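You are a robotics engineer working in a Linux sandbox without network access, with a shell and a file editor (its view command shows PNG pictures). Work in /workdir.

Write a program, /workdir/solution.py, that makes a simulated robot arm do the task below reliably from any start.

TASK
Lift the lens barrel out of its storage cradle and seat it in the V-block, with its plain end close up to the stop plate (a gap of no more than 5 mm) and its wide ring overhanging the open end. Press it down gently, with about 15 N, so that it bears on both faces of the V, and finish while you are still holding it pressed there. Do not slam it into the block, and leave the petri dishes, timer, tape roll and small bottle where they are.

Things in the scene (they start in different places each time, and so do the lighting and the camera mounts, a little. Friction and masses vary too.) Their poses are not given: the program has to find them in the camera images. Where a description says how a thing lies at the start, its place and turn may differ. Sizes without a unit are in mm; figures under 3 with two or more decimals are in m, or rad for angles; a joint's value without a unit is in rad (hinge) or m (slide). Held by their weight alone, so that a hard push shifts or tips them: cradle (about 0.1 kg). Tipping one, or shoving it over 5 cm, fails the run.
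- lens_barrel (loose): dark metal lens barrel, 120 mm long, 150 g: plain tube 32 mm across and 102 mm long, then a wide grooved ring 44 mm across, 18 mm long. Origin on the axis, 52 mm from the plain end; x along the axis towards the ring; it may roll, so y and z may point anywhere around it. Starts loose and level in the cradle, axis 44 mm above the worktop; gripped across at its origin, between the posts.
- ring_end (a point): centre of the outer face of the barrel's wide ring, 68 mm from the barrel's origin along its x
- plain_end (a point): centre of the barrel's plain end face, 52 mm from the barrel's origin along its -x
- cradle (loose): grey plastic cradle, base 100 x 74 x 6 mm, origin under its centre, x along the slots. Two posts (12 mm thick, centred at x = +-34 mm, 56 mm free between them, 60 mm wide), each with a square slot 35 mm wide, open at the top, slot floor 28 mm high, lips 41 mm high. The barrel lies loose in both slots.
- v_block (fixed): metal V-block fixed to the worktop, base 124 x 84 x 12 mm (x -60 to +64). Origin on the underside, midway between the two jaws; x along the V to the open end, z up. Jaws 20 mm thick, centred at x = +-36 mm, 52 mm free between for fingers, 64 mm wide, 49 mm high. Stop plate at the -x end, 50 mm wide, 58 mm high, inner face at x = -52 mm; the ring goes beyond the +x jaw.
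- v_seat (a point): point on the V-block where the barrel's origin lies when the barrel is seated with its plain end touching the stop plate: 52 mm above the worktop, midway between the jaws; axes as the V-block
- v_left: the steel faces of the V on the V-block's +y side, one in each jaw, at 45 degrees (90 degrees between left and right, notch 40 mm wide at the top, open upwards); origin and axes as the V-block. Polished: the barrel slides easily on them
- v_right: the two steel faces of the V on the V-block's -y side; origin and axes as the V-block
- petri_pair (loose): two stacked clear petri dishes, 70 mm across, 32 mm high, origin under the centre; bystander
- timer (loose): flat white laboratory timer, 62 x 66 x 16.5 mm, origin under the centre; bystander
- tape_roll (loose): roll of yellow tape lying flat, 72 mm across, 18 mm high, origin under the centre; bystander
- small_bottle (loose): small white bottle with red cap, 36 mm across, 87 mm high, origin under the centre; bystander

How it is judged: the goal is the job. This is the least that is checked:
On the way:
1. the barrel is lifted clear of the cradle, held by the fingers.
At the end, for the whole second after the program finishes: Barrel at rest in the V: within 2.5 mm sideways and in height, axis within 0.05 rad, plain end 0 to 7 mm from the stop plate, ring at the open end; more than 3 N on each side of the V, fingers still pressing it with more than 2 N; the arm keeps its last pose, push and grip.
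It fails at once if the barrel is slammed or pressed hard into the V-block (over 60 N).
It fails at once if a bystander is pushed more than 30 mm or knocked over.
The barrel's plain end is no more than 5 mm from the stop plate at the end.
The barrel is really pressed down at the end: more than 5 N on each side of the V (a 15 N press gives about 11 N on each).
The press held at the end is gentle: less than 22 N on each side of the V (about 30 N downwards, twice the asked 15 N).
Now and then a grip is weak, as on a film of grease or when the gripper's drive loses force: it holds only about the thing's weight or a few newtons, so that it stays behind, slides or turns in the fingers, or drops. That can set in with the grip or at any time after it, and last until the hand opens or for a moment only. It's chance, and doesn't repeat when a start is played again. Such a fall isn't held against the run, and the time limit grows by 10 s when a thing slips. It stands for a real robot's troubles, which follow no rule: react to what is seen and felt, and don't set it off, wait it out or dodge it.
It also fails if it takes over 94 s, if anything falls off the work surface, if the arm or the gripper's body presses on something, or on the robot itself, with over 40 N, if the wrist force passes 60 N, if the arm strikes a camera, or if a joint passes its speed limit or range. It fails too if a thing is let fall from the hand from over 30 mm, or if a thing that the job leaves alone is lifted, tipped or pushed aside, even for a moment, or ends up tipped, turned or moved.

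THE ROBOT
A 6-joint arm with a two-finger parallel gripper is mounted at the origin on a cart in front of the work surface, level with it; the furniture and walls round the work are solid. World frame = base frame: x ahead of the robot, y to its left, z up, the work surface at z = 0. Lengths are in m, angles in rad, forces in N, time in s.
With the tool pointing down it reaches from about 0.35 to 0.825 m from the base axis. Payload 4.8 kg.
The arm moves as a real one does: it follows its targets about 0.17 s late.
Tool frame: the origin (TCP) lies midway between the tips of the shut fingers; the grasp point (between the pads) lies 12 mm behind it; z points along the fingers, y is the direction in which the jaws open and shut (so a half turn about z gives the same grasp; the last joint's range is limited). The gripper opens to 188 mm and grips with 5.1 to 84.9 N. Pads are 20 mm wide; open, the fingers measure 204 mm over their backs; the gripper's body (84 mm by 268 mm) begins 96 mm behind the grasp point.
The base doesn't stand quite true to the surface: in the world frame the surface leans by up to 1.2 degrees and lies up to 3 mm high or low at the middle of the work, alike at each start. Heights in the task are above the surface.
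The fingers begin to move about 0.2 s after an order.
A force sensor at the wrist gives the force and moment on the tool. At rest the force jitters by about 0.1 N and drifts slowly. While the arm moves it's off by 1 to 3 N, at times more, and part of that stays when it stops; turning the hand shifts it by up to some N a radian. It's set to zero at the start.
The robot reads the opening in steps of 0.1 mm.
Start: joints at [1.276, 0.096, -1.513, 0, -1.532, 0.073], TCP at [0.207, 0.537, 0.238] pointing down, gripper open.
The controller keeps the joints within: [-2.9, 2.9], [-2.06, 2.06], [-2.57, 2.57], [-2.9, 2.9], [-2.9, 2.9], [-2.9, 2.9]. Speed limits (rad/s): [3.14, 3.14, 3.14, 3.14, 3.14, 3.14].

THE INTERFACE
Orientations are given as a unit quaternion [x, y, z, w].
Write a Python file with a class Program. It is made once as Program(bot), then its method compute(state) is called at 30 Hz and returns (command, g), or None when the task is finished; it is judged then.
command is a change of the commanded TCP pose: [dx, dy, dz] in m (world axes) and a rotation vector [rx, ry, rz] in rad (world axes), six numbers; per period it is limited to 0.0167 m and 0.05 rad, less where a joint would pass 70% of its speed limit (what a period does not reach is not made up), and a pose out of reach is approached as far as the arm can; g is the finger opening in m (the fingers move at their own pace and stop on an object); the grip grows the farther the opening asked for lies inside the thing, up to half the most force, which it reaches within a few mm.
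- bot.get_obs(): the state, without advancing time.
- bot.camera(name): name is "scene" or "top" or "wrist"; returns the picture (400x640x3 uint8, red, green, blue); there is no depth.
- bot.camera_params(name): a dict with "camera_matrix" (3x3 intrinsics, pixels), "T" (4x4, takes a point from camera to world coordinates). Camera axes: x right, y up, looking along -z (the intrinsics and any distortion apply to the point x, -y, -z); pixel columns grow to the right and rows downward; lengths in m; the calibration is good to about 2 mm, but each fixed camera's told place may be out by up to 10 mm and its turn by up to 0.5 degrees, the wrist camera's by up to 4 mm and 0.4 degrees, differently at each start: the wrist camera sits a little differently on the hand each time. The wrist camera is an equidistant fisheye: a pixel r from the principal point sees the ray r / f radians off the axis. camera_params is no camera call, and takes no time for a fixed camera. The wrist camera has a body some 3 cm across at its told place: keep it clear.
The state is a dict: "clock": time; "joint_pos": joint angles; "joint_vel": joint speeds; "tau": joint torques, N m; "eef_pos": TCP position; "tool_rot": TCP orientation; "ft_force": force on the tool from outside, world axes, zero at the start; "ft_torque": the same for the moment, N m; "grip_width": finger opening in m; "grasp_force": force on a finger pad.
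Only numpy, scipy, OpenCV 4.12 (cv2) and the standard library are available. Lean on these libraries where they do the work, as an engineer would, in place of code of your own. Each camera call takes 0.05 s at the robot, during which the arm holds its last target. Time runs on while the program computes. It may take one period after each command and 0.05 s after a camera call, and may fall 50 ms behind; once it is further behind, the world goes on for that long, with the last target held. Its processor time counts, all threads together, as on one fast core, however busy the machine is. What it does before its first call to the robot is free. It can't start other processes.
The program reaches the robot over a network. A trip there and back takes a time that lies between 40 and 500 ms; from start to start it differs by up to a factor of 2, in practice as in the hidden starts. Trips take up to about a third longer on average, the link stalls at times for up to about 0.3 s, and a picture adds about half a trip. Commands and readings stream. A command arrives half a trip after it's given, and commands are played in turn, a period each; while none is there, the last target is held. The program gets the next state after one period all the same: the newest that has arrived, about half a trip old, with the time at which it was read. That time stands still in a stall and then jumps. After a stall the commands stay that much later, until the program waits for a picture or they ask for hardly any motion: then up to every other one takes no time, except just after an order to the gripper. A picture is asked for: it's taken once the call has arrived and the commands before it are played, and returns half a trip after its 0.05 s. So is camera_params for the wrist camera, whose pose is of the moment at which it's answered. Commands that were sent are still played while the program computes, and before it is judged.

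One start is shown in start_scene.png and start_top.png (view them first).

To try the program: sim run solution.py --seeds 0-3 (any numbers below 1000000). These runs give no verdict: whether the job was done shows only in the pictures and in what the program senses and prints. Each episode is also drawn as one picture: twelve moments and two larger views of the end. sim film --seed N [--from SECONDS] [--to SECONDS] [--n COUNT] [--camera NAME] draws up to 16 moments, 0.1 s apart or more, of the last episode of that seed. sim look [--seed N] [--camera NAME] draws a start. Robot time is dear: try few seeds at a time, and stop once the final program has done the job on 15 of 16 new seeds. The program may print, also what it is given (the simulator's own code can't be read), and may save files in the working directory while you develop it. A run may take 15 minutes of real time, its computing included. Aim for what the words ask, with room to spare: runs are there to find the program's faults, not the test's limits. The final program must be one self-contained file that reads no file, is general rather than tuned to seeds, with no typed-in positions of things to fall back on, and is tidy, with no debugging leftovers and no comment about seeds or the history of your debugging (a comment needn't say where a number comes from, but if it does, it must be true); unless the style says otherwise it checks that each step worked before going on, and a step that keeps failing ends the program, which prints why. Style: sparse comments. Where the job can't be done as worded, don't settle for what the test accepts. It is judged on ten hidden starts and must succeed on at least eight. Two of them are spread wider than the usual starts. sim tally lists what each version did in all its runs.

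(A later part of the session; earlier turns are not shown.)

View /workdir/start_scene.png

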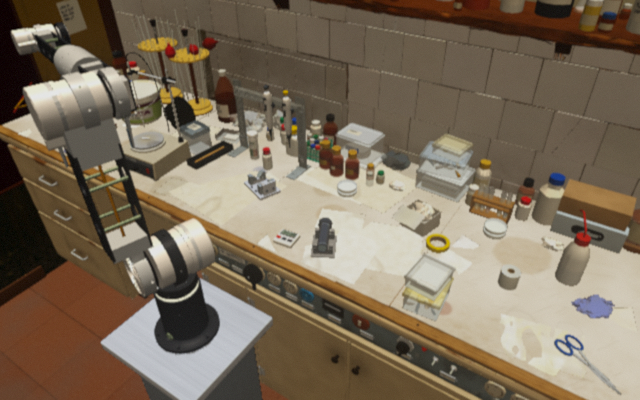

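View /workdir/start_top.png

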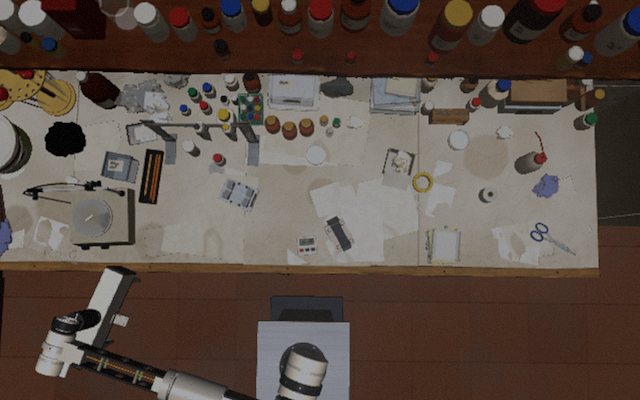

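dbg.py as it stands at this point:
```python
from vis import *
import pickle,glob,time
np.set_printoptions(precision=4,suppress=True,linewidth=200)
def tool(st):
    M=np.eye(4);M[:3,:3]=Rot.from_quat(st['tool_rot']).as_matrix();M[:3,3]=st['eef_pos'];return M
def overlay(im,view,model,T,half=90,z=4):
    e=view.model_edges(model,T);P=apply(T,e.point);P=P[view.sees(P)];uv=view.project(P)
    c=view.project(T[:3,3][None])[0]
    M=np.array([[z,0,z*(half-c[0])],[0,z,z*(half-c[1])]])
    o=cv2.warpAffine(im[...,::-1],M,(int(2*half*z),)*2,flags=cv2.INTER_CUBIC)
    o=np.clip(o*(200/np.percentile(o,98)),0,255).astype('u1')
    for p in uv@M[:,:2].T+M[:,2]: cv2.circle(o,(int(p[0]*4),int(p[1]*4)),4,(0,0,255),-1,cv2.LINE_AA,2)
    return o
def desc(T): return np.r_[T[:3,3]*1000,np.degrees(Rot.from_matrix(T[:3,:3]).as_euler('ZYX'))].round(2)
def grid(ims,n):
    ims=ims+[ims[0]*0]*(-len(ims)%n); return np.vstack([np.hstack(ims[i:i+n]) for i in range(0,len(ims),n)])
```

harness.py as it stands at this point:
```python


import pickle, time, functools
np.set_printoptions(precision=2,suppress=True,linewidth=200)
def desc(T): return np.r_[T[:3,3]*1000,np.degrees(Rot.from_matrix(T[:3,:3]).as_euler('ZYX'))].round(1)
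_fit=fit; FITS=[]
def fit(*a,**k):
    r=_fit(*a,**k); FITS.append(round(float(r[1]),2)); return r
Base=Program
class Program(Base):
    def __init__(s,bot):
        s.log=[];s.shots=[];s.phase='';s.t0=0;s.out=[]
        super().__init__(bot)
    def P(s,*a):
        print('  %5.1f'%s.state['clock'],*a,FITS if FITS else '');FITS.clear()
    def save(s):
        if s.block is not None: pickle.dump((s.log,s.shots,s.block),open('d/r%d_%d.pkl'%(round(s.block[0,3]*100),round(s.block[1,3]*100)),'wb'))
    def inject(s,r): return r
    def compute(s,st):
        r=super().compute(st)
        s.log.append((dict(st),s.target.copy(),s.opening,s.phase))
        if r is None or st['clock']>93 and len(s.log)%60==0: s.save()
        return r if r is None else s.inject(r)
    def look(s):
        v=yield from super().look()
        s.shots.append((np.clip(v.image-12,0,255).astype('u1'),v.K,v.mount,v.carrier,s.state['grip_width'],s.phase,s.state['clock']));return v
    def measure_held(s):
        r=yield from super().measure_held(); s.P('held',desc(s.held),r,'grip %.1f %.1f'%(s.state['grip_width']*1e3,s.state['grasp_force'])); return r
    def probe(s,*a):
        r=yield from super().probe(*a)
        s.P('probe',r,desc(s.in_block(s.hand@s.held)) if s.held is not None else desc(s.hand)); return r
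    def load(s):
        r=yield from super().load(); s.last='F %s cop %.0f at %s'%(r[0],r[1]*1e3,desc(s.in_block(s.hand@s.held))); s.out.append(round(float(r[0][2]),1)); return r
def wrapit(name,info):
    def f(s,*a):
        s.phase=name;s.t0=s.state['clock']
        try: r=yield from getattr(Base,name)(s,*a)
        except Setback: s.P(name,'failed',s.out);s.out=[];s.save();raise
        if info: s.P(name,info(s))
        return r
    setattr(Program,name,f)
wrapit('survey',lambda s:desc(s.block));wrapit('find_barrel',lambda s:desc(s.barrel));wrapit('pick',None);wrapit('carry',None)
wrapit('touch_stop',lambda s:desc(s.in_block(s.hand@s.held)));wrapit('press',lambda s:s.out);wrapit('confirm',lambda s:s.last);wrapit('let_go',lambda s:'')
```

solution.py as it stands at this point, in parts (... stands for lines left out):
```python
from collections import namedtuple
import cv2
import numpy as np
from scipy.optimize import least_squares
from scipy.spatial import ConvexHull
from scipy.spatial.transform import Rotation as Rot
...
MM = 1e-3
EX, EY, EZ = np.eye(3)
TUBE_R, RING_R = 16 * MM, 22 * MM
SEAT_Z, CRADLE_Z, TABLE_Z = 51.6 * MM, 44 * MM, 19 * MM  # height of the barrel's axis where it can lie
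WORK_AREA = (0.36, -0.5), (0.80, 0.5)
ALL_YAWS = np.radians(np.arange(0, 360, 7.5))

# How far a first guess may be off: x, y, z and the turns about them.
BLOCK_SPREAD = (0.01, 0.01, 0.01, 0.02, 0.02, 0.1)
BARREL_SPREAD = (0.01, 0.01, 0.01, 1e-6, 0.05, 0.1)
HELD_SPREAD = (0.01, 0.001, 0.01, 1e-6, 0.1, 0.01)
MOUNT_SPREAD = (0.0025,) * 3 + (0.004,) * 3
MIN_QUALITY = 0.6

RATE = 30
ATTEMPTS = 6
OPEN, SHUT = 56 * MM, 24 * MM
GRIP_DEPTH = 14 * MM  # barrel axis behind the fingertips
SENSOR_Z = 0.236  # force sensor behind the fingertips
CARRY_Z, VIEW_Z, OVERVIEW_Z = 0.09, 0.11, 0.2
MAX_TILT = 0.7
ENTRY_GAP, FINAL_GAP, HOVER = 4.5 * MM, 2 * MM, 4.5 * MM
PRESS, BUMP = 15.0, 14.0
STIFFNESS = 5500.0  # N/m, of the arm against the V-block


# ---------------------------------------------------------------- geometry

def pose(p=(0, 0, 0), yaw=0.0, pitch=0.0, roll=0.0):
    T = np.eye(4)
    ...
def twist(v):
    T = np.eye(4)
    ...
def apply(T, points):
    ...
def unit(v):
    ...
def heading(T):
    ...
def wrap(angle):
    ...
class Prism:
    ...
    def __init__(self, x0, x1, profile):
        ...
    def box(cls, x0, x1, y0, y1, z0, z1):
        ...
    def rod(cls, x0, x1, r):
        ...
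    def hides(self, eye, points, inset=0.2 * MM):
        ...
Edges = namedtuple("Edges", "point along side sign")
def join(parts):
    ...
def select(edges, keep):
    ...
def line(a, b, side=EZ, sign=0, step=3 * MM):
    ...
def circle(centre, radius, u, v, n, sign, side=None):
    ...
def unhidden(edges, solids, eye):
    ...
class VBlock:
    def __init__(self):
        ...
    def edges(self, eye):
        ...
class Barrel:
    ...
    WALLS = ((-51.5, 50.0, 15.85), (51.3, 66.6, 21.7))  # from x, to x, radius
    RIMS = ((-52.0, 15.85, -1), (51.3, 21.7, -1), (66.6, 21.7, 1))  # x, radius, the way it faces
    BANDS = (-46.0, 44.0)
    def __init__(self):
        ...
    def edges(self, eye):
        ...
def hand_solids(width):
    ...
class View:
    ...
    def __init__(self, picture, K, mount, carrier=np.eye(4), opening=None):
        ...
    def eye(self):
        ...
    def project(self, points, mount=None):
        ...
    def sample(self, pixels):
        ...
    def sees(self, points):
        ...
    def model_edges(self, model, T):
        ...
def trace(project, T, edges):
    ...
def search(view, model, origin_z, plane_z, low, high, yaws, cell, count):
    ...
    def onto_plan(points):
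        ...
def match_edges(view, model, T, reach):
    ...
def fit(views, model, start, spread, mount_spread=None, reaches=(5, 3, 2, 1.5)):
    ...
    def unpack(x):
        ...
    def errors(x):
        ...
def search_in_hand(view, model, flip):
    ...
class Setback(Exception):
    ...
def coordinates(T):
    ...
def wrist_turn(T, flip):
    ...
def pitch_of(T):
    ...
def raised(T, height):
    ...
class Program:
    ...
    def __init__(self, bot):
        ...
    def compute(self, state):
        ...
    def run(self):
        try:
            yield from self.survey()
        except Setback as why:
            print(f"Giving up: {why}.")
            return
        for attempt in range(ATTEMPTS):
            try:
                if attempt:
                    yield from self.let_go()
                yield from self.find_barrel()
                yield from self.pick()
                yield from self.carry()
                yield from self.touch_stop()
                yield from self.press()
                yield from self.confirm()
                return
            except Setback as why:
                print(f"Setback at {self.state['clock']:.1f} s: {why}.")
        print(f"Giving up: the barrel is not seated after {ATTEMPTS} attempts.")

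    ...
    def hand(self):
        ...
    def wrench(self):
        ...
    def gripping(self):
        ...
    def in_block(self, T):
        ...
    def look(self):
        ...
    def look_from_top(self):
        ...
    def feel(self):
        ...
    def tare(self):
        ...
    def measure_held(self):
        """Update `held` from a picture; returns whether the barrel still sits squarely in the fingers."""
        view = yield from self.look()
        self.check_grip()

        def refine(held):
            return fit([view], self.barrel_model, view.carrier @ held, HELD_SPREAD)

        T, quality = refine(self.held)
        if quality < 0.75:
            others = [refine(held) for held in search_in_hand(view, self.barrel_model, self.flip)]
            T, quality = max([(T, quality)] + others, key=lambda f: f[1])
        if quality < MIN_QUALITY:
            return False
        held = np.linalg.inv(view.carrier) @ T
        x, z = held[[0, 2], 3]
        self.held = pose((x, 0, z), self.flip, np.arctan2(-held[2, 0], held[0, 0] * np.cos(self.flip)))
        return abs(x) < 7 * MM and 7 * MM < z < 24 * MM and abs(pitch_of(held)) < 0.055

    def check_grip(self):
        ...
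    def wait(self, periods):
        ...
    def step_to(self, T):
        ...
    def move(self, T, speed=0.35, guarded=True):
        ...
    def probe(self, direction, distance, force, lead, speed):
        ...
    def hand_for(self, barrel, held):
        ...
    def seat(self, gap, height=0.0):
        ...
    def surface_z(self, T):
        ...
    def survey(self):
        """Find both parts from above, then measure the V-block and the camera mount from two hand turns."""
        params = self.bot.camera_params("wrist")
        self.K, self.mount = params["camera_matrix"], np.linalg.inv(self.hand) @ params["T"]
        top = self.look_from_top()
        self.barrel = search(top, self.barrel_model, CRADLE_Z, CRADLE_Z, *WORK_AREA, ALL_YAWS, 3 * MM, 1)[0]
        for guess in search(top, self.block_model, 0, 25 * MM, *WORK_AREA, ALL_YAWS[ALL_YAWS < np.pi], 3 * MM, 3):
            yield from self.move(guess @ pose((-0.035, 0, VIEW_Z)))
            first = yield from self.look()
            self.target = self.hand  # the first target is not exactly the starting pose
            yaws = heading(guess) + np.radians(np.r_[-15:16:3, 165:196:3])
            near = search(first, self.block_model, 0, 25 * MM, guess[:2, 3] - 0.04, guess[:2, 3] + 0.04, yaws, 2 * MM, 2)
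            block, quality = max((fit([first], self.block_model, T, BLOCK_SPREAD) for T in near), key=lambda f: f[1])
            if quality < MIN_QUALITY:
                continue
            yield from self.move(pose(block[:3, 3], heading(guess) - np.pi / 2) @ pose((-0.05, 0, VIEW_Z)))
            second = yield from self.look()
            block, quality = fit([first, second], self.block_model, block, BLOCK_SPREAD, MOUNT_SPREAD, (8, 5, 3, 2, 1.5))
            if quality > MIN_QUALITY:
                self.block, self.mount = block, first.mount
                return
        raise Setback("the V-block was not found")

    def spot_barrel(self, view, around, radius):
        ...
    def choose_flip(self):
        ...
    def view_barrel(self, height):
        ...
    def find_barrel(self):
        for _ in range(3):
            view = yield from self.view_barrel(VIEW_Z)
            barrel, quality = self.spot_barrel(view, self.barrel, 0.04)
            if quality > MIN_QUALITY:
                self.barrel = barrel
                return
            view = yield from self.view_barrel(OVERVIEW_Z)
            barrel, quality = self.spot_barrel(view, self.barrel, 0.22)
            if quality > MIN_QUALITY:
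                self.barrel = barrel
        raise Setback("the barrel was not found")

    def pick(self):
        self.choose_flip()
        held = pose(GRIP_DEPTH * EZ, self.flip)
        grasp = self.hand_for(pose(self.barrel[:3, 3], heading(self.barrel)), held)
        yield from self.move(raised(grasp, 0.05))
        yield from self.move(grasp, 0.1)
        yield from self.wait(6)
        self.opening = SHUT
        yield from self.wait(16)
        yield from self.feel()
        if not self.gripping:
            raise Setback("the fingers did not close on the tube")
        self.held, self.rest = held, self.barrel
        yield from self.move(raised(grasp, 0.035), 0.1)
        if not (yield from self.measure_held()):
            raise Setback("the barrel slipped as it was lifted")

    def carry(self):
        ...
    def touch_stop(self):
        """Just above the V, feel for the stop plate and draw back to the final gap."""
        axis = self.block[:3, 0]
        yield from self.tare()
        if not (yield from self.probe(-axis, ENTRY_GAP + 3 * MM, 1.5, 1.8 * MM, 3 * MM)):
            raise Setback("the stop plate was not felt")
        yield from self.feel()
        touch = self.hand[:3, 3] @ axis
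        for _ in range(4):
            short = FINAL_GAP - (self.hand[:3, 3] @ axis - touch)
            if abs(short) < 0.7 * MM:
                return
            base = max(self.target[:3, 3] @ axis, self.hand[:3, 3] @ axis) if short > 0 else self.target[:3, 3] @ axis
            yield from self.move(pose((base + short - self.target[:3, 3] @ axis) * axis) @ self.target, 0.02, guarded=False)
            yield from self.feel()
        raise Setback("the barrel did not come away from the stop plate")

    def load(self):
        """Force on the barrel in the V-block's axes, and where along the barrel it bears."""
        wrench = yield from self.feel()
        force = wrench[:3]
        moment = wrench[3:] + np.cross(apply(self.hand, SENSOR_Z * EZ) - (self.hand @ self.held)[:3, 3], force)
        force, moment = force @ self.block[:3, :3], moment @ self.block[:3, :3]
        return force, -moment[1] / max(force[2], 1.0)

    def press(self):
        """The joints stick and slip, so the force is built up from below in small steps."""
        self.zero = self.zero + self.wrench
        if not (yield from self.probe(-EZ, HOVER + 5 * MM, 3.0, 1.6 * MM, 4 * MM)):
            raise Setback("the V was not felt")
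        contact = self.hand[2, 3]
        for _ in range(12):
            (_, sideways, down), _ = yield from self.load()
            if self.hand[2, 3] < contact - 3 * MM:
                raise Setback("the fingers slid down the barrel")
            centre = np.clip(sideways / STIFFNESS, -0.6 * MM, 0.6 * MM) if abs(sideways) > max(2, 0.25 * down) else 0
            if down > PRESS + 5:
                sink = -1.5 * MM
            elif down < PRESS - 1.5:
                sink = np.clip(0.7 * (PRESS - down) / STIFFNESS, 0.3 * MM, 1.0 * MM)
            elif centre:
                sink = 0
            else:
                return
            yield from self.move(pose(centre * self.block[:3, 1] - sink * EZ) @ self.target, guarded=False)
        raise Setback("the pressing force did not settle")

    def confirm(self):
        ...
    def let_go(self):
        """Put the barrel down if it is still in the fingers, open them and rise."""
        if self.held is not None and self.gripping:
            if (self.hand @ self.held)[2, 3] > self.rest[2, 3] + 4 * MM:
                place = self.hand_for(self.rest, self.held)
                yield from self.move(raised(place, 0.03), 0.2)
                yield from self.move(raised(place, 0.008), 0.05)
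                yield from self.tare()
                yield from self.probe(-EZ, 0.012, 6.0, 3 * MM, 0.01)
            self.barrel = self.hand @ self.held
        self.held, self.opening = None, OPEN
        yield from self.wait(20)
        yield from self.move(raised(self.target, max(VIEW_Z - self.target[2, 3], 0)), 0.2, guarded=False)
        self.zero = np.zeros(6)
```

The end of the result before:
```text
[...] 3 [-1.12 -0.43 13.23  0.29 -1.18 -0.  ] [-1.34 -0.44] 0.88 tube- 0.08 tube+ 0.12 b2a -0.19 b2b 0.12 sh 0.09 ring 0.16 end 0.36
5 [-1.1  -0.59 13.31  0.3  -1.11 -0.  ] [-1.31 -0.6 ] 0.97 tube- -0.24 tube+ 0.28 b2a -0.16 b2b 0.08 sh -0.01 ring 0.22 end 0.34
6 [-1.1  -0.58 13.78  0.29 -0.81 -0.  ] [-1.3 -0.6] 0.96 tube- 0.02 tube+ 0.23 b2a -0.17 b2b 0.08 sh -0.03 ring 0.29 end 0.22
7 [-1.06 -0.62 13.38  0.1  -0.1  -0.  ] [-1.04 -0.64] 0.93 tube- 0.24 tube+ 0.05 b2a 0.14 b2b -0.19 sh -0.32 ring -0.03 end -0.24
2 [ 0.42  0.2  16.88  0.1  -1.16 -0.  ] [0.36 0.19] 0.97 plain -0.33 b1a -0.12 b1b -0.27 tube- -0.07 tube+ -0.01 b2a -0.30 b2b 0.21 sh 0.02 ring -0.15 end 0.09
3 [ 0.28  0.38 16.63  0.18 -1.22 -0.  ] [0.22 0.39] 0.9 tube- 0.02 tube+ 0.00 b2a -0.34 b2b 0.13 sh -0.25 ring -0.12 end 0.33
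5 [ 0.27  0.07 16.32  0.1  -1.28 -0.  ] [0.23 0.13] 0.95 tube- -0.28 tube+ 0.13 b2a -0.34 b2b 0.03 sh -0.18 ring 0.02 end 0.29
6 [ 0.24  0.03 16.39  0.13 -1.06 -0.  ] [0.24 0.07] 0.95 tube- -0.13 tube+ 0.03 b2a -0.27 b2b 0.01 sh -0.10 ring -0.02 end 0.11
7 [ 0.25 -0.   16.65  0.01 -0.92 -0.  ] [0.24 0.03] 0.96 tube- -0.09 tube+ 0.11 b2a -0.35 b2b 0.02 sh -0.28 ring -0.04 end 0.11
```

```bash
cd /workdir; python3 - <<'E'
s=open('ctl.py').read()
a=s.index("    def pick(self):");b=s.index("    def load(self):")
s=s[:a]+'''    def over_seat(self, barrel):
        T = self.in_block(barrel)
        return -2 * MM < T[0, 3] < 14 * MM and abs(T[1, 3]) < 4 * MM and T[0, 0] > 0.99

    def pick(self):
        self.choose_flip()
        held = pose(GRIP_DEPTH * EZ, self.flip)
        grasp = self.hand_for(self.barrel, held)
        yield from self.move(raised(grasp, 0.04))
        yield from self.move(grasp, 0.1)
        yield from self.wait(6)
        self.opening = SHUT
        yield from self.wait(12)
        yield from self.feel()
        if not self.gripping:
            raise Setback("the fingers did not close on the tube")
        self.held, self.rest = held, self.barrel
        yield from self.move(raised(grasp, 0.01 if self.over_seat(self.barrel) else 0.035), 0.1)
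        if not (yield from self.measure_held()):
            raise Setback("the barrel slipped as it was lifted")

    def carry(self):
        if not self.over_seat(self.hand @ self.held):
            above = self.hand_for(self.seat(ENTRY_GAP), self.held)
            height = max(self.target[2, 3], CARRY_Z + max(self.surface_z(T) for T in (above, self.target)))
            yield from self.move(raised(self.target, height - self.target[2, 3]), 0.15)
            yield from self.move(raised(above, height - above[2, 3]))
            self.rest = self.seat(ENTRY_GAP)
            if not (yield from self.measure_held()):
                raise Setback("the barrel slipped on the way")
        yield from self.move(self.hand_for(self.seat(GAP, HOVER), self.held), 0.06)

'''+s[b:]
s=s.replace("                yield from self.touch_stop()\n","")
s=s.replace("        self.zero = self.zero + self.wrench\n","        yield from self.tare()\n")
s=s.replace("if quality > MIN_QUALITY:\n                self.barrel","if quality > SURE_QUALITY:\n                self.barrel").replace("if quality < 0.75:","if quality < SURE_QUALITY:")
open('ctl.py','w').write(s)
s=open('vis.py').read()
s=s.replace("ENTRY_GAP, FINAL_GAP, HOVER = 4.5 * MM, 2 * MM, 4.5 * MM","ENTRY_GAP, GAP, HOVER = 8 * MM, 2.5 * MM, 4 * MM").replace("MIN_QUALITY = 0.6","MIN_QUALITY, SURE_QUALITY = 0.6, 0.78")
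open('vis.py','w').write(s)
s=open('harness.py').read()
s=s.replace("wrapit('touch_stop',lambda s:desc(s.in_block(s.hand@s.held)));","")
open('harness.py','w').write(s)
E
mkdir -p old; mv d/r* old/; cat > mk <<'E'
cat vis.py ctl.py > solution.py; cat solution.py harness.py > dev.py
E
sh mk; sim run dev.py --seeds 5-12
```

```text
seed 5: ran (34.18 s, 1.73 s of it while the program computed)
  peaks (forces smoothed over 0.04 s; joint_speed as a share of its limit): {'wrist_N': 11.87, 'joint_speed': 0.44}
  printed:
        9.2 survey [626.2 197.3   4.   80.5   0.   -1.5] [0.81, 0.7, 0.83]
       12.9 find_barrel [ 457.2 -299.9   42.6  -38.4   -0.1    0. ] [0.62, 0.48, 0.92, 0.55]
       17.7 held [-0.2  0.  13.2  0.  -0.9  0. ] True grip 31.3 42.4 [0.9]
       21.7 held [-0.1  0.  13.6  0.  -0.7  0. ] True grip 31.3 42.4 [0.92]
       26.6 probe True [ 2.5  0.  51.  -0.1 -0.   1.5] 
       30.1 press [8.9, 8.9, 13.9] 
       31.3 held [-0.   0.  14.   0.  -1.4  0. ] True grip 31.3 42.5 [0.92]
    Seated: gap 2.5 mm, pressing 13.9 N down and 0.2 N sideways.
       32.4 confirm F [ 0.36  0.21 13.89] cop 6 at [ 2.5 -0.  51.2 -0.1 -0.6  1.5] 
seed 6: ran (33.32 s, 1.68 s of it while the program computed)
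  peaks (forces smoothed over 0.04 s; joint_speed as a share of its limit): {'wrist_N': 15.5, 'joint_speed': 0.45}
  printed:
        7.4 survey [474.2 289.4   5.6  84.9  -0.4  -0.9] [0.9, 0.76, 0.89]
       10.7 find_barrel [ 559.3 -200.2   49.2   14.    -0.6    0. ] [0.71, 0.47, 0.98, 0.64]
       15.2 held [-0.6  0.   8.9  0.  -1.   0. ] True grip 31.3 42.4 [0.96]
       18.7 held [-0.6  0.   9.5  0.  -0.9  0. ] True grip 31.3 42.4 [0.93]
       24.7 probe True [ 3.  -0.2 51.  -0.1 -0.   0.9] 
       29.9 press [6.8, 10.5, 12.6, 12.8, 16.2] 
       30.8 held [-0.6  0.   9.5  0.  -1.2  0. ] True grip 31.3 42.5 [0.93]
    Seated: gap 2.9 mm, pressing 16.3 N down and 2.6 N sideways.
       31.7 confirm F [-1.28  2.64 16.26] cop 6 at [ 2.9 -0.2 50.9 -0.1 -0.3  0.9] 
seed 7: ran (30.73 s, 1.73 s of it while the program computed)
  peaks (forces smoothed over 0.04 s; joint_speed as a share of its limit): {'wrist_N': 13.21, 'joint_speed': 0.45}
  printed:
        7.5 survey [417.8 329.    3.1  78.2  -0.1  -1. ] [0.83, 0.71, 0.84]
       11.4 find_barrel [ 548.6 -253.6   46.6    6.3   -0.2    0. ] [0.7, 0.49, 0.95, 0.6]
       15.8 held [ 0.2  0.  13.7  0.  -1.   0. ] True grip 31.3 42.4 [0.91]
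       19.9 held [ 0.3  0.  14.5  0.  -0.8  0. ] True grip 31.3 42.4 [0.93]
       23.9 probe True [ 2.9  0.7 51.6 -0.2 -0.   1.1] 
       27.1 press [9.6, 9.7, 14.6] 
       28.2 held [ 0.4  0.  14.9  0.  -1.2  0. ] True grip 31.3 42.4 [0.97]
    Seated: gap 3.0 mm, pressing 14.6 N down and 1.2 N sideways.
       29.0 confirm F [-0.14  1.18 14.59] cop 7 at [ 2.9  0.8 51.8 -0.2 -0.3  1.1] 
seed 8: ran (36.83 s, 2.2 s of it while the program computed)
  peaks (forces smoothed over 0.04 s; joint_speed as a share of its limit): {'wrist_N': 13.74, 'joint_speed': 0.44}
  printed:
        7.7 survey [499.4 311.9   0.2 103.6  -0.1  -1. ] [0.85, 0.71, 0.84]
       11.7 find_barrel [ 513.1 -324.7   45.5  -22.3   -0.1   -0. ] [0.73, 0.44, 1.0, 0.63]
       16.0 pick failed [] 
    Setback at 16.0 s: the barrel left the fingers.
       17.0 let_go  
       19.0 find_barrel [ 508.  -322.4   45.6  -22.4   -0.4   -0. ] [0.73, 0.42, 0.96, 0.6]
       23.4 held [ 0.4  0.  13.8  0.  -1.1  0. ] True grip 31.3 42.4 [0.95]
       27.6 held [ 0.4  0.  13.2  0.  -1.2  0. ] True grip 31.3 42.4 [0.98]
       30.5 probe True [ 2.7 -0.1 54.6 -0.  -0.   1. ] 
       33.5 press [8.5, 10.3, 14.6] 
       34.4 held [ 0.3  0.  13.3  0.  -1.6  0. ] True grip 31.3 42.5 [0.97]
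    Seated: gap 2.6 mm, pressing 14.6 N down and 1.7 N sideways.
       35.2 confirm F [-0.43  1.69 14.57] cop 8 at [ 2.6 -0.1 54.4  0.  -0.4  1. ] 
seed 9: ran (30.54 s, 1.75 s of it while the program computed)
  peaks (forces smoothed over 0.04 s; joint_speed as a share of its limit): {'wrist_N': 11.67, 'joint_speed': 0.43}
  printed:
        9.1 survey [625.5  88.1   6.  103.3  -0.2  -0.4] [0.83, 0.7, 0.84]
       11.8 find_barrel [ 472.  -208.9   45.4   22.3   -0.3    0. ] [0.67, 0.56, 0.97, 0.56]
       16.2 held [-0.5  0.  14.2  0.  -1.6  0. ] True grip 31.3 42.4 [0.95]
       19.4 held [-0.4  0.  14.6  0.  -1.5  0. ] True grip 31.3 42.5 [0.93]
       23.6 probe True [ 2.4  0.1 51.8 -0.  -0.   0.4] 
       26.9 press [8.7, 9.9, 13.7] 
       28.0 held [-0.4  0.  14.6  0.  -2.1  0. ] True grip 31.3 42.4 [0.97]
    Seated: gap 2.3 mm, pressing 13.7 N down and 1.1 N sideways.
       28.8 confirm F [ 0.63  1.05 13.73] cop 10 at [ 2.3  0.2 51.6 -0.  -0.6  0.5] 
seed 10: ran (33.72 s, 1.67 s of it while the program computed)
  peaks (forces smoothed over 0.04 s; joint_speed as a share of its limit): {'wrist_N': 13.27, 'joint_speed': 0.44}
  printed:
        8.6 survey [506.  153.6   1.6  74.5  -0.5  -2. ] [0.85, 0.71, 0.87]
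       12.0 find_barrel [ 463.9 -337.7   42.    -8.3   -0.1    0. ] [0.62, 0.43, 0.93, 0.61]
       16.6 held [-0.9  0.  14.3  0.  -0.9  0. ] True grip 31.3 42.4 [0.92]
       20.2 held [-0.9  0.  14.   0.  -1.1  0. ] True grip 31.3 42.4 [0.93]
       25.3 probe True [ 2.  -0.7 50.8 -0.1 -0.   2. ] 
       29.9 press [9.4, 11.6, 11.7, 14.7] 
       31.0 held [-0.8  0.  14.3  0.  -1.4  0. ] True grip 31.3 42.4 [0.93]
    Seated: gap 2.0 mm, pressing 14.7 N down and 0.1 N sideways.
       32.0 confirm F [ 0.45  0.15 14.7 ] cop 1 at [ 2.  -0.8 50.9 -0.  -0.3  2. ] 
seed 11: ran (28.58 s, 1.68 s of it while the program computed)
  peaks (forces smoothed over 0.04 s; joint_speed as a share of its limit): {'wrist_N': 12.08, 'joint_speed': 0.44}
  printed:
        8.0 survey [532.6 139.1   2.5  68.9  -0.5  -1.3] [0.87, 0.72, 0.89]
       10.6 find_barrel [ 582.8 -193.3   45.2  -33.1   -0.5    0. ] [0.59, 0.49, 0.96, 0.45]
       14.8 held [-0.   0.  13.8  0.  -0.6  0. ] True grip 31.3 42.4 [0.9]
       18.2 held [-0.   0.  13.3  0.  -0.8  0. ] True grip 31.3 42.4 [0.97]
       22.4 probe True [ 1.9 -0.8 50.3  0.  -0.1  1.3] 
       25.3 press [9.9, 9.9, 13.9] 
       26.1 held [ 0.   0.  13.8  0.  -1.3  0. ] True grip 31.3 42.4 [0.96]
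    Seated: gap 1.9 mm, pressing 14.0 N down and 0.5 N sideways.
       26.9 confirm F [ 0.21  0.46 13.95] cop 7 at [ 1.9 -0.9 50.5  0.1 -0.5  1.3] 
seed 12: ran (33.18 s, 1.69 s of it while the program computed)
  peaks (forces smoothed over 0.04 s; joint_speed as a share of its limit): {'wrist_N': 12.54, 'joint_speed': 0.44}
  printed:
        8.4 survey [501.3 327.8   6.4  76.9  -0.4  -2. ] [0.79, 0.64, 0.81]
       12.2 find_barrel [ 525.4 -166.4   48.    24.9   -0.5   -0. ] [0.6, 0.42, 0.95, 0.63]
       17.3 held [-0.8  0.  13.4  0.  -1.2  0. ] True grip 31.3 42.4 [0.9]
       21.2 held [-0.8  0.  13.4  0.  -1.1  0. ] True grip 31.3 42.4 [0.93]
       26.6 probe True [ 2.7 -0.5 50.9 -0.1 -0.   2. ] 
       28.9 press [8.6, 14.4] 
       30.4 held [-0.8  0.  13.6  0.  -1.9  0. ] True grip 31.3 42.4 [0.95]
    Seated: gap 2.5 mm, pressing 14.4 N down and -1.6 N sideways.
       31.3 confirm F [-0.64 -1.56 14.39] cop 1 at [ 2.5 -0.8 50.5  0.  -0.7  2. ] 
seed 5 drawn, picture: /workdir/pics/film_17_5.png
seed 6 drawn, picture: /workdir/pics/film_17_6.png
seed 7 drawn, picture: /workdir/pics/film_17_7.png
seed 8 drawn, picture: /workdir/pics/film_17_8.png
seed 9 drawn, picture: /workdir/pics/film_17_9.png
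seed 10 drawn, picture: /workdir/pics/film_17_10.png
seed 11 drawn, picture: /workdir/pics/film_17_11.png
seed 12 drawn, picture: /workdir/pics/film_17_12.png
8 run
```

```bash
cd /workdir; cat > t6.py <<'E'
from dbg import *
V=VBlock();ims=[]
for f in sorted(glob.glob('d/r*'))+sorted(glob.glob('old/r*')):
    l,s,B=pickle.load(open(f,'rb'));I=np.linalg.inv(B)
    vs=[View(*x[:5]) for x in s[:2]]
    for v in vs: v.mount=s[2][2]
    r=[fit([v],V,B,BLOCK_SPREAD) for v in vs]
    c=[x for x in s if x[5] in('carry',)][-1]
    r3=fit([View(*c[:5])],V,B,BLOCK_SPREAD)
    print(f,desc(np.linalg.inv(s[0][2])@s[2][2]),*[desc(I@T) for T,q in r])
    if f in('d/r50_31.pkl','d/r53_14.pkl'): ims+=[overlay(s[i][0],vs[i],V,B,80,4.5) for i in (0,1)]
cv2.imwrite('m.png',grid(ims,2))
E
python3 t6.py
```

View /workdir/m.png

View /workdir/pics/film_17_8.png

```text
d/r42_33.pkl [ 1.97  0.68  0.08 -0.02 -0.11 -0.01] [-0.18  0.09 -1.12 -0.08 -0.06  0.21] [-0.01 -0.31  0.91  0.1   0.09 -0.38]
d/r47_29.pkl [-0.41  0.19 -0.01 -0.01 -0.02 -0.03] [-0.14  0.15 -0.74 -0.11  0.01  0.25] [-0.09 -0.17  0.99  0.09  0.28 -0.27]
d/r50_31.pkl [ 0.21  0.77  0.19 -0.03 -0.11  0.04] [-0.08  0.12  0.45 -0.07  0.31  0.17] [ 0.04 -0.13  0.42  0.02 -0.03 -0.18]
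d/r50_33.pkl [ 0.21 -0.89 -0.27 -0.   -0.01 -0.01] [-0.17 -0.04 -0.36 -0.05  0.16 -0.15] [ 0.03 -0.02  0.55  0.03 -0.03  0.  ]
d/r51_15.pkl [ 2.44  1.5   0.33 -0.01 -0.1   0.06] [-0.02 -0.08 -0.28  0.1   0.   -0.16] [-0.02 -0.13  0.69 -0.06  0.06 -0.07]
d/r53_14.pkl [-1.14  2.35  0.55  0.03  0.15  0.06] [-0.02  0.09 -0.5  -0.05 -0.19  0.13] [-0.1  -0.01  0.62  0.08  0.29  0.09]
d/r63_20.pkl [-0.66 -2.1  -0.54  0.    0.03 -0.19] [-0.    0.06 -0.4  -0.09 -0.12  0.16] [-0.07 -0.16  0.68  0.08  0.24 -0.4 ]
d/r63_9.pkl [-0.75 -0.17 -0.14  0.02  0.08 -0.13] [-0.25  0.21 -1.42 -0.07 -0.14  0.52] [-0.18 -0.49  1.39 -0.03  0.5  -0.7 ]
old/r43_20.pkl [ 0.66 -1.02 -0.32 -0.01 -0.06 -0.06] [-0.5  -0.02 -1.43 -0.07  0.33 -0.04] [-0.03 -0.16  0.95  0.03  0.11 -0.16]
old/r47_29.pkl [-0.43  0.2  -0.01 -0.01 -0.02 -0.04] [-0.14  0.15 -0.71 -0.09  0.    0.25] [-0.09 -0.17  1.03  0.11  0.29 -0.3 ]
old/r60_9.pkl [ 0.76 -0.54 -0.18 -0.01 -0.03  0.08] [-0.09 -0.03 -0.07 -0.05  0.16 -0.11] [ 0.16  0.33  0.2   0.09 -0.28  0.61]
old/r63_20.pkl [-0.69 -2.4  -0.62  0.    0.03 -0.17] [-0.04  0.04 -0.54 -0.11 -0.11  0.11] [-0.06 -0.19  0.74  0.13  0.22 -0.45]
```

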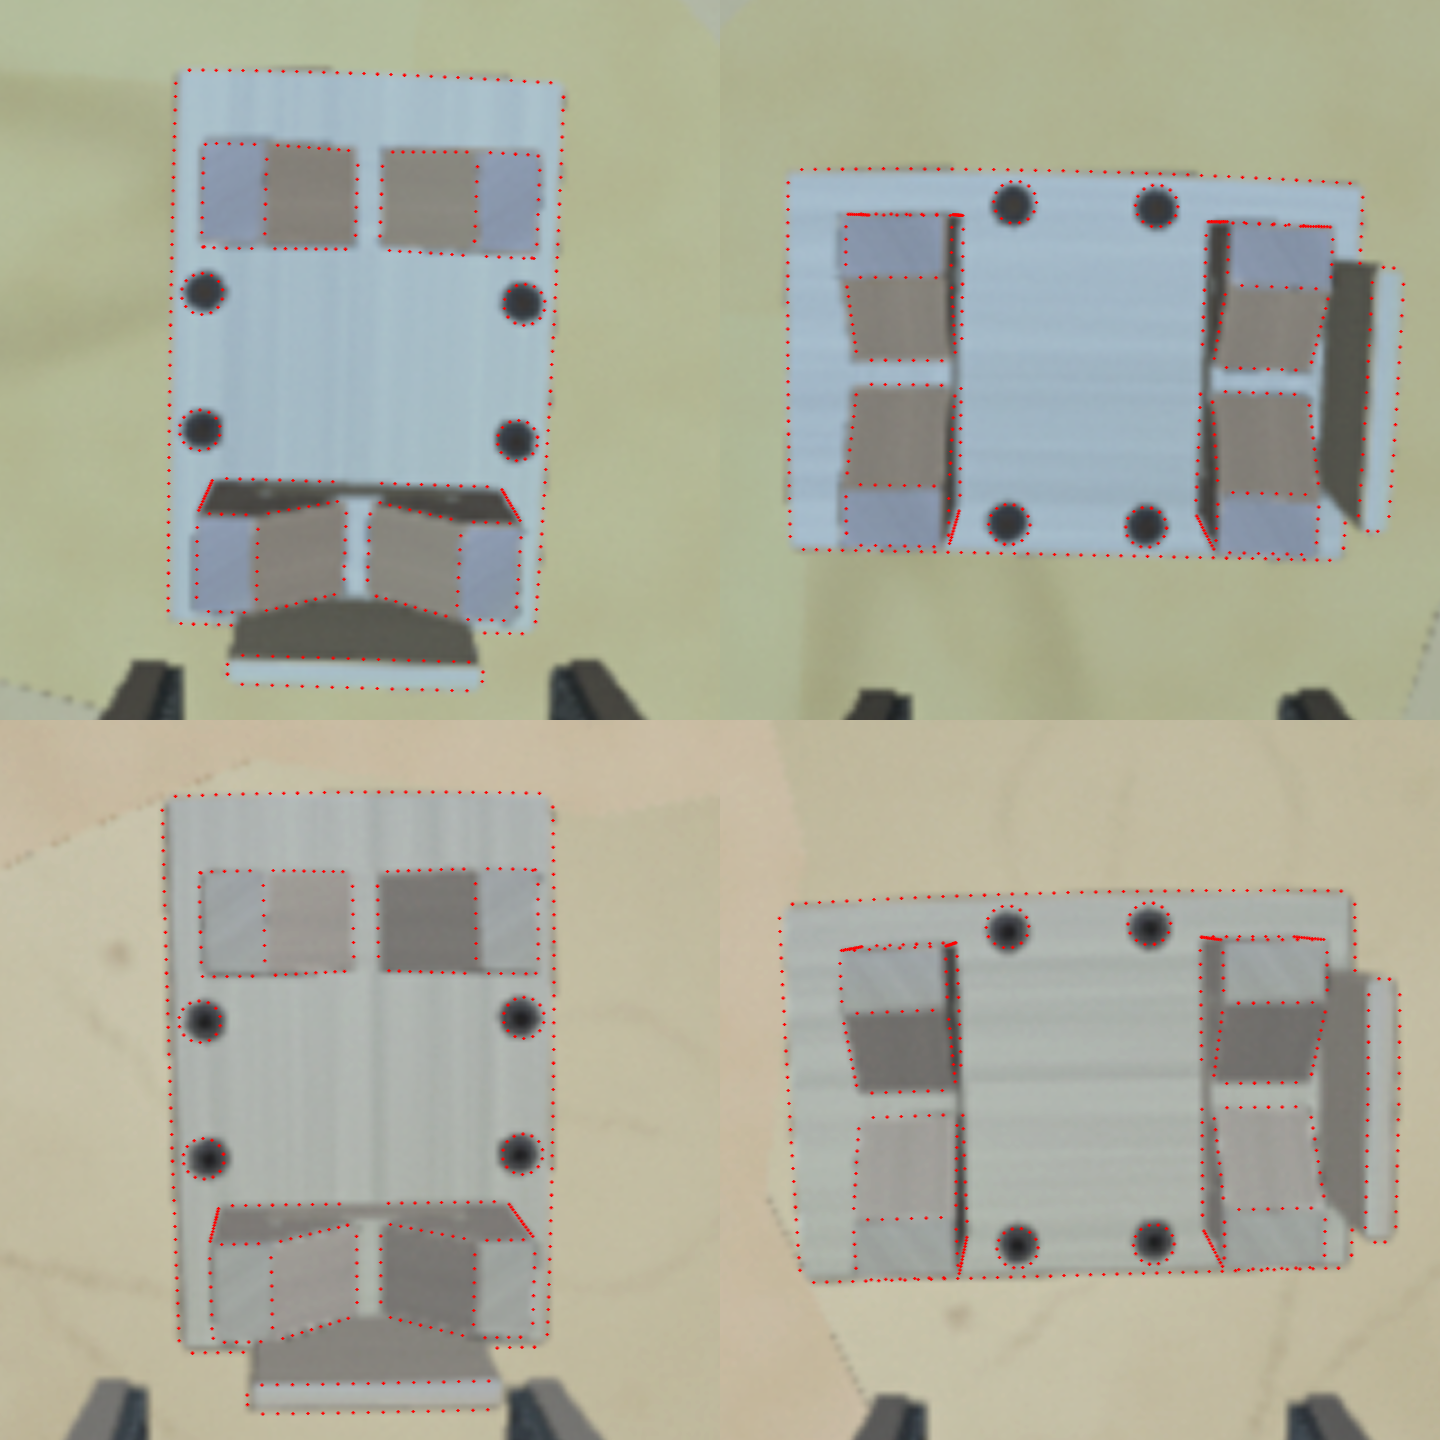

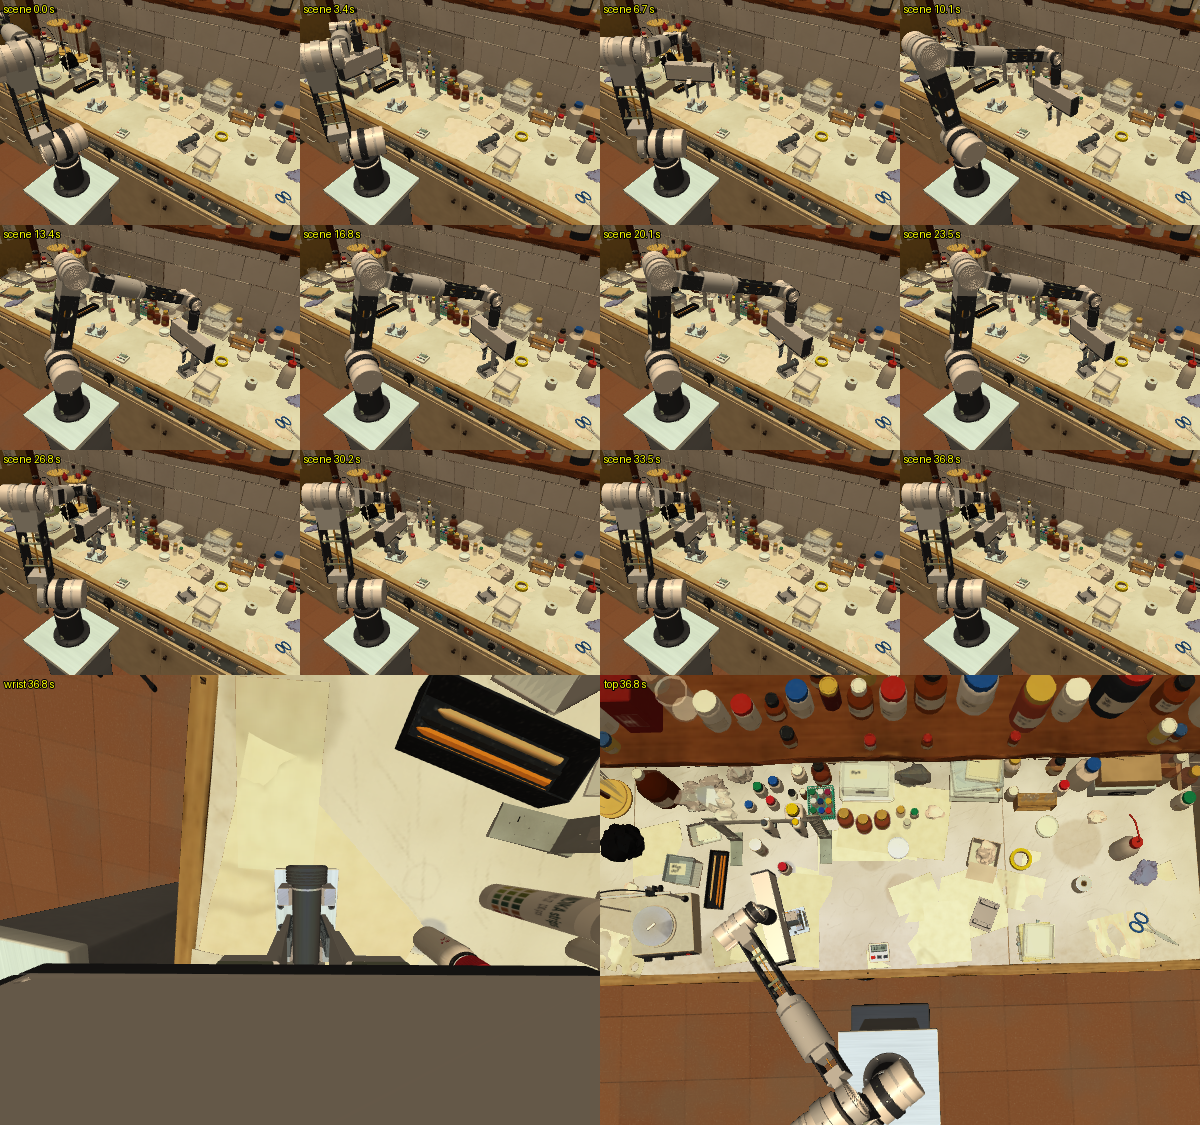

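```bash
cd /workdir; sed -i 's/2.5 \* MM, 4 \* MM/2.5 * MM, 6 * MM/' vis.py; sh mk; cat > inj_drop.py <<'E'

def inject(s,r):
    if not hasattr(s,'done'): s.done=0
    if s.phase=='carry' and not s.done and s.target[1,3]>s.rest[1,3]+(0.25,0.5,0.75)[int(s.block[0,3]*100)%3]*(s.block[1,3]-s.rest[1,3])+0.01: s.done=1;print('INJECT',desc(s.target))
    if 0<s.done<9: s.done+=1; return r[0],0.04
    if s.done and s.phase=='find_barrel' and s.state['clock']>s.t0+4: return None
    return r
Program.inject=inject
E
cat dev.py inj_drop.py > devi.py; sim run devi.py --seeds 9-11 | cut -c1-200
```

```text
seed 9: ran (26.22 s, 3.09 s of it while the program computed)
  peaks (forces smoothed over 0.04 s; joint_speed as a share of its limit): {'wrist_N': 3.92, 'joint_speed': 0.43}
  printed:
        9.1 survey [625.5  88.1   5.9 103.2  -0.2  -0.3] [0.84, 0.69, 0.84]
       11.8 find_barrel [ 472.  -209.    45.4   22.3   -0.2    0. ] [0.65, 0.56, 0.97, 0.55]
       16.3 held [-0.5  0.  14.4  0.  -1.5  0. ] True grip 31.3 42.4 [0.93]
    INJECT [589.5  27.6  95.9  85.1   0.9   0. ]
       19.4 carry failed [] 
    Setback at 19.4 s: the barrel left the fingers.
       20.3 let_go  
seed 10: ran (27.95 s, 3.12 s of it while the program computed)
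  peaks (forces smoothed over 0.04 s; joint_speed as a share of its limit): {'wrist_N': 3.84, 'joint_speed': 0.44}
  printed:
        8.6 survey [505.2 153.7   1.8  74.6  -0.7  -0.4] [0.86, 0.7, 0.85]
       12.2 find_barrel [ 463.9 -338.    42.    -8.3   -0.4    0. ] [0.61, 0.41, 0.95, 0.62]
       16.8 held [-1.4  0.  13.7  0.  -1.3  0. ] True grip 31.3 42.4 [0.87]
    INJECT [497.5  50.4  91.8  56.1   0.3  -0. ]
       20.6 carry failed [] 
    Setback at 20.6 s: the barrel left the fingers.
       21.6 let_go  
seed 11: ran (24.06 s, 3.11 s of it while the program computed)
  peaks (forces smoothed over 0.04 s; joint_speed as a share of its limit): {'wrist_N': 4.45, 'joint_speed': 0.44}
  printed:
        8.0 survey [532.6 139.    2.5  68.9  -0.5  -1.2] [0.88, 0.73, 0.89]
       10.6 find_barrel [ 582.3 -193.5   45.2  -33.1   -0.7    0. ] [0.62, 0.5, 0.97, 0.56]
       14.9 held [-0.2  0.  13.9  0.  -0.2  0. ] True grip 31.3 42.4 [0.9]
    INJECT [545.1  71.1  92.8  46.2  -0.4   0. ]
       17.3 carry failed [] 
    Setback at 17.3 s: the barrel left the fingers.
       18.2 let_go  
seed 9 drawn, picture: /workdir/pics/film_20_9.png
seed 10 drawn, picture: /workdir/pics/film_20_10.png
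seed 11 drawn, picture: /workdir/pics/film_20_11.png
3 run
```

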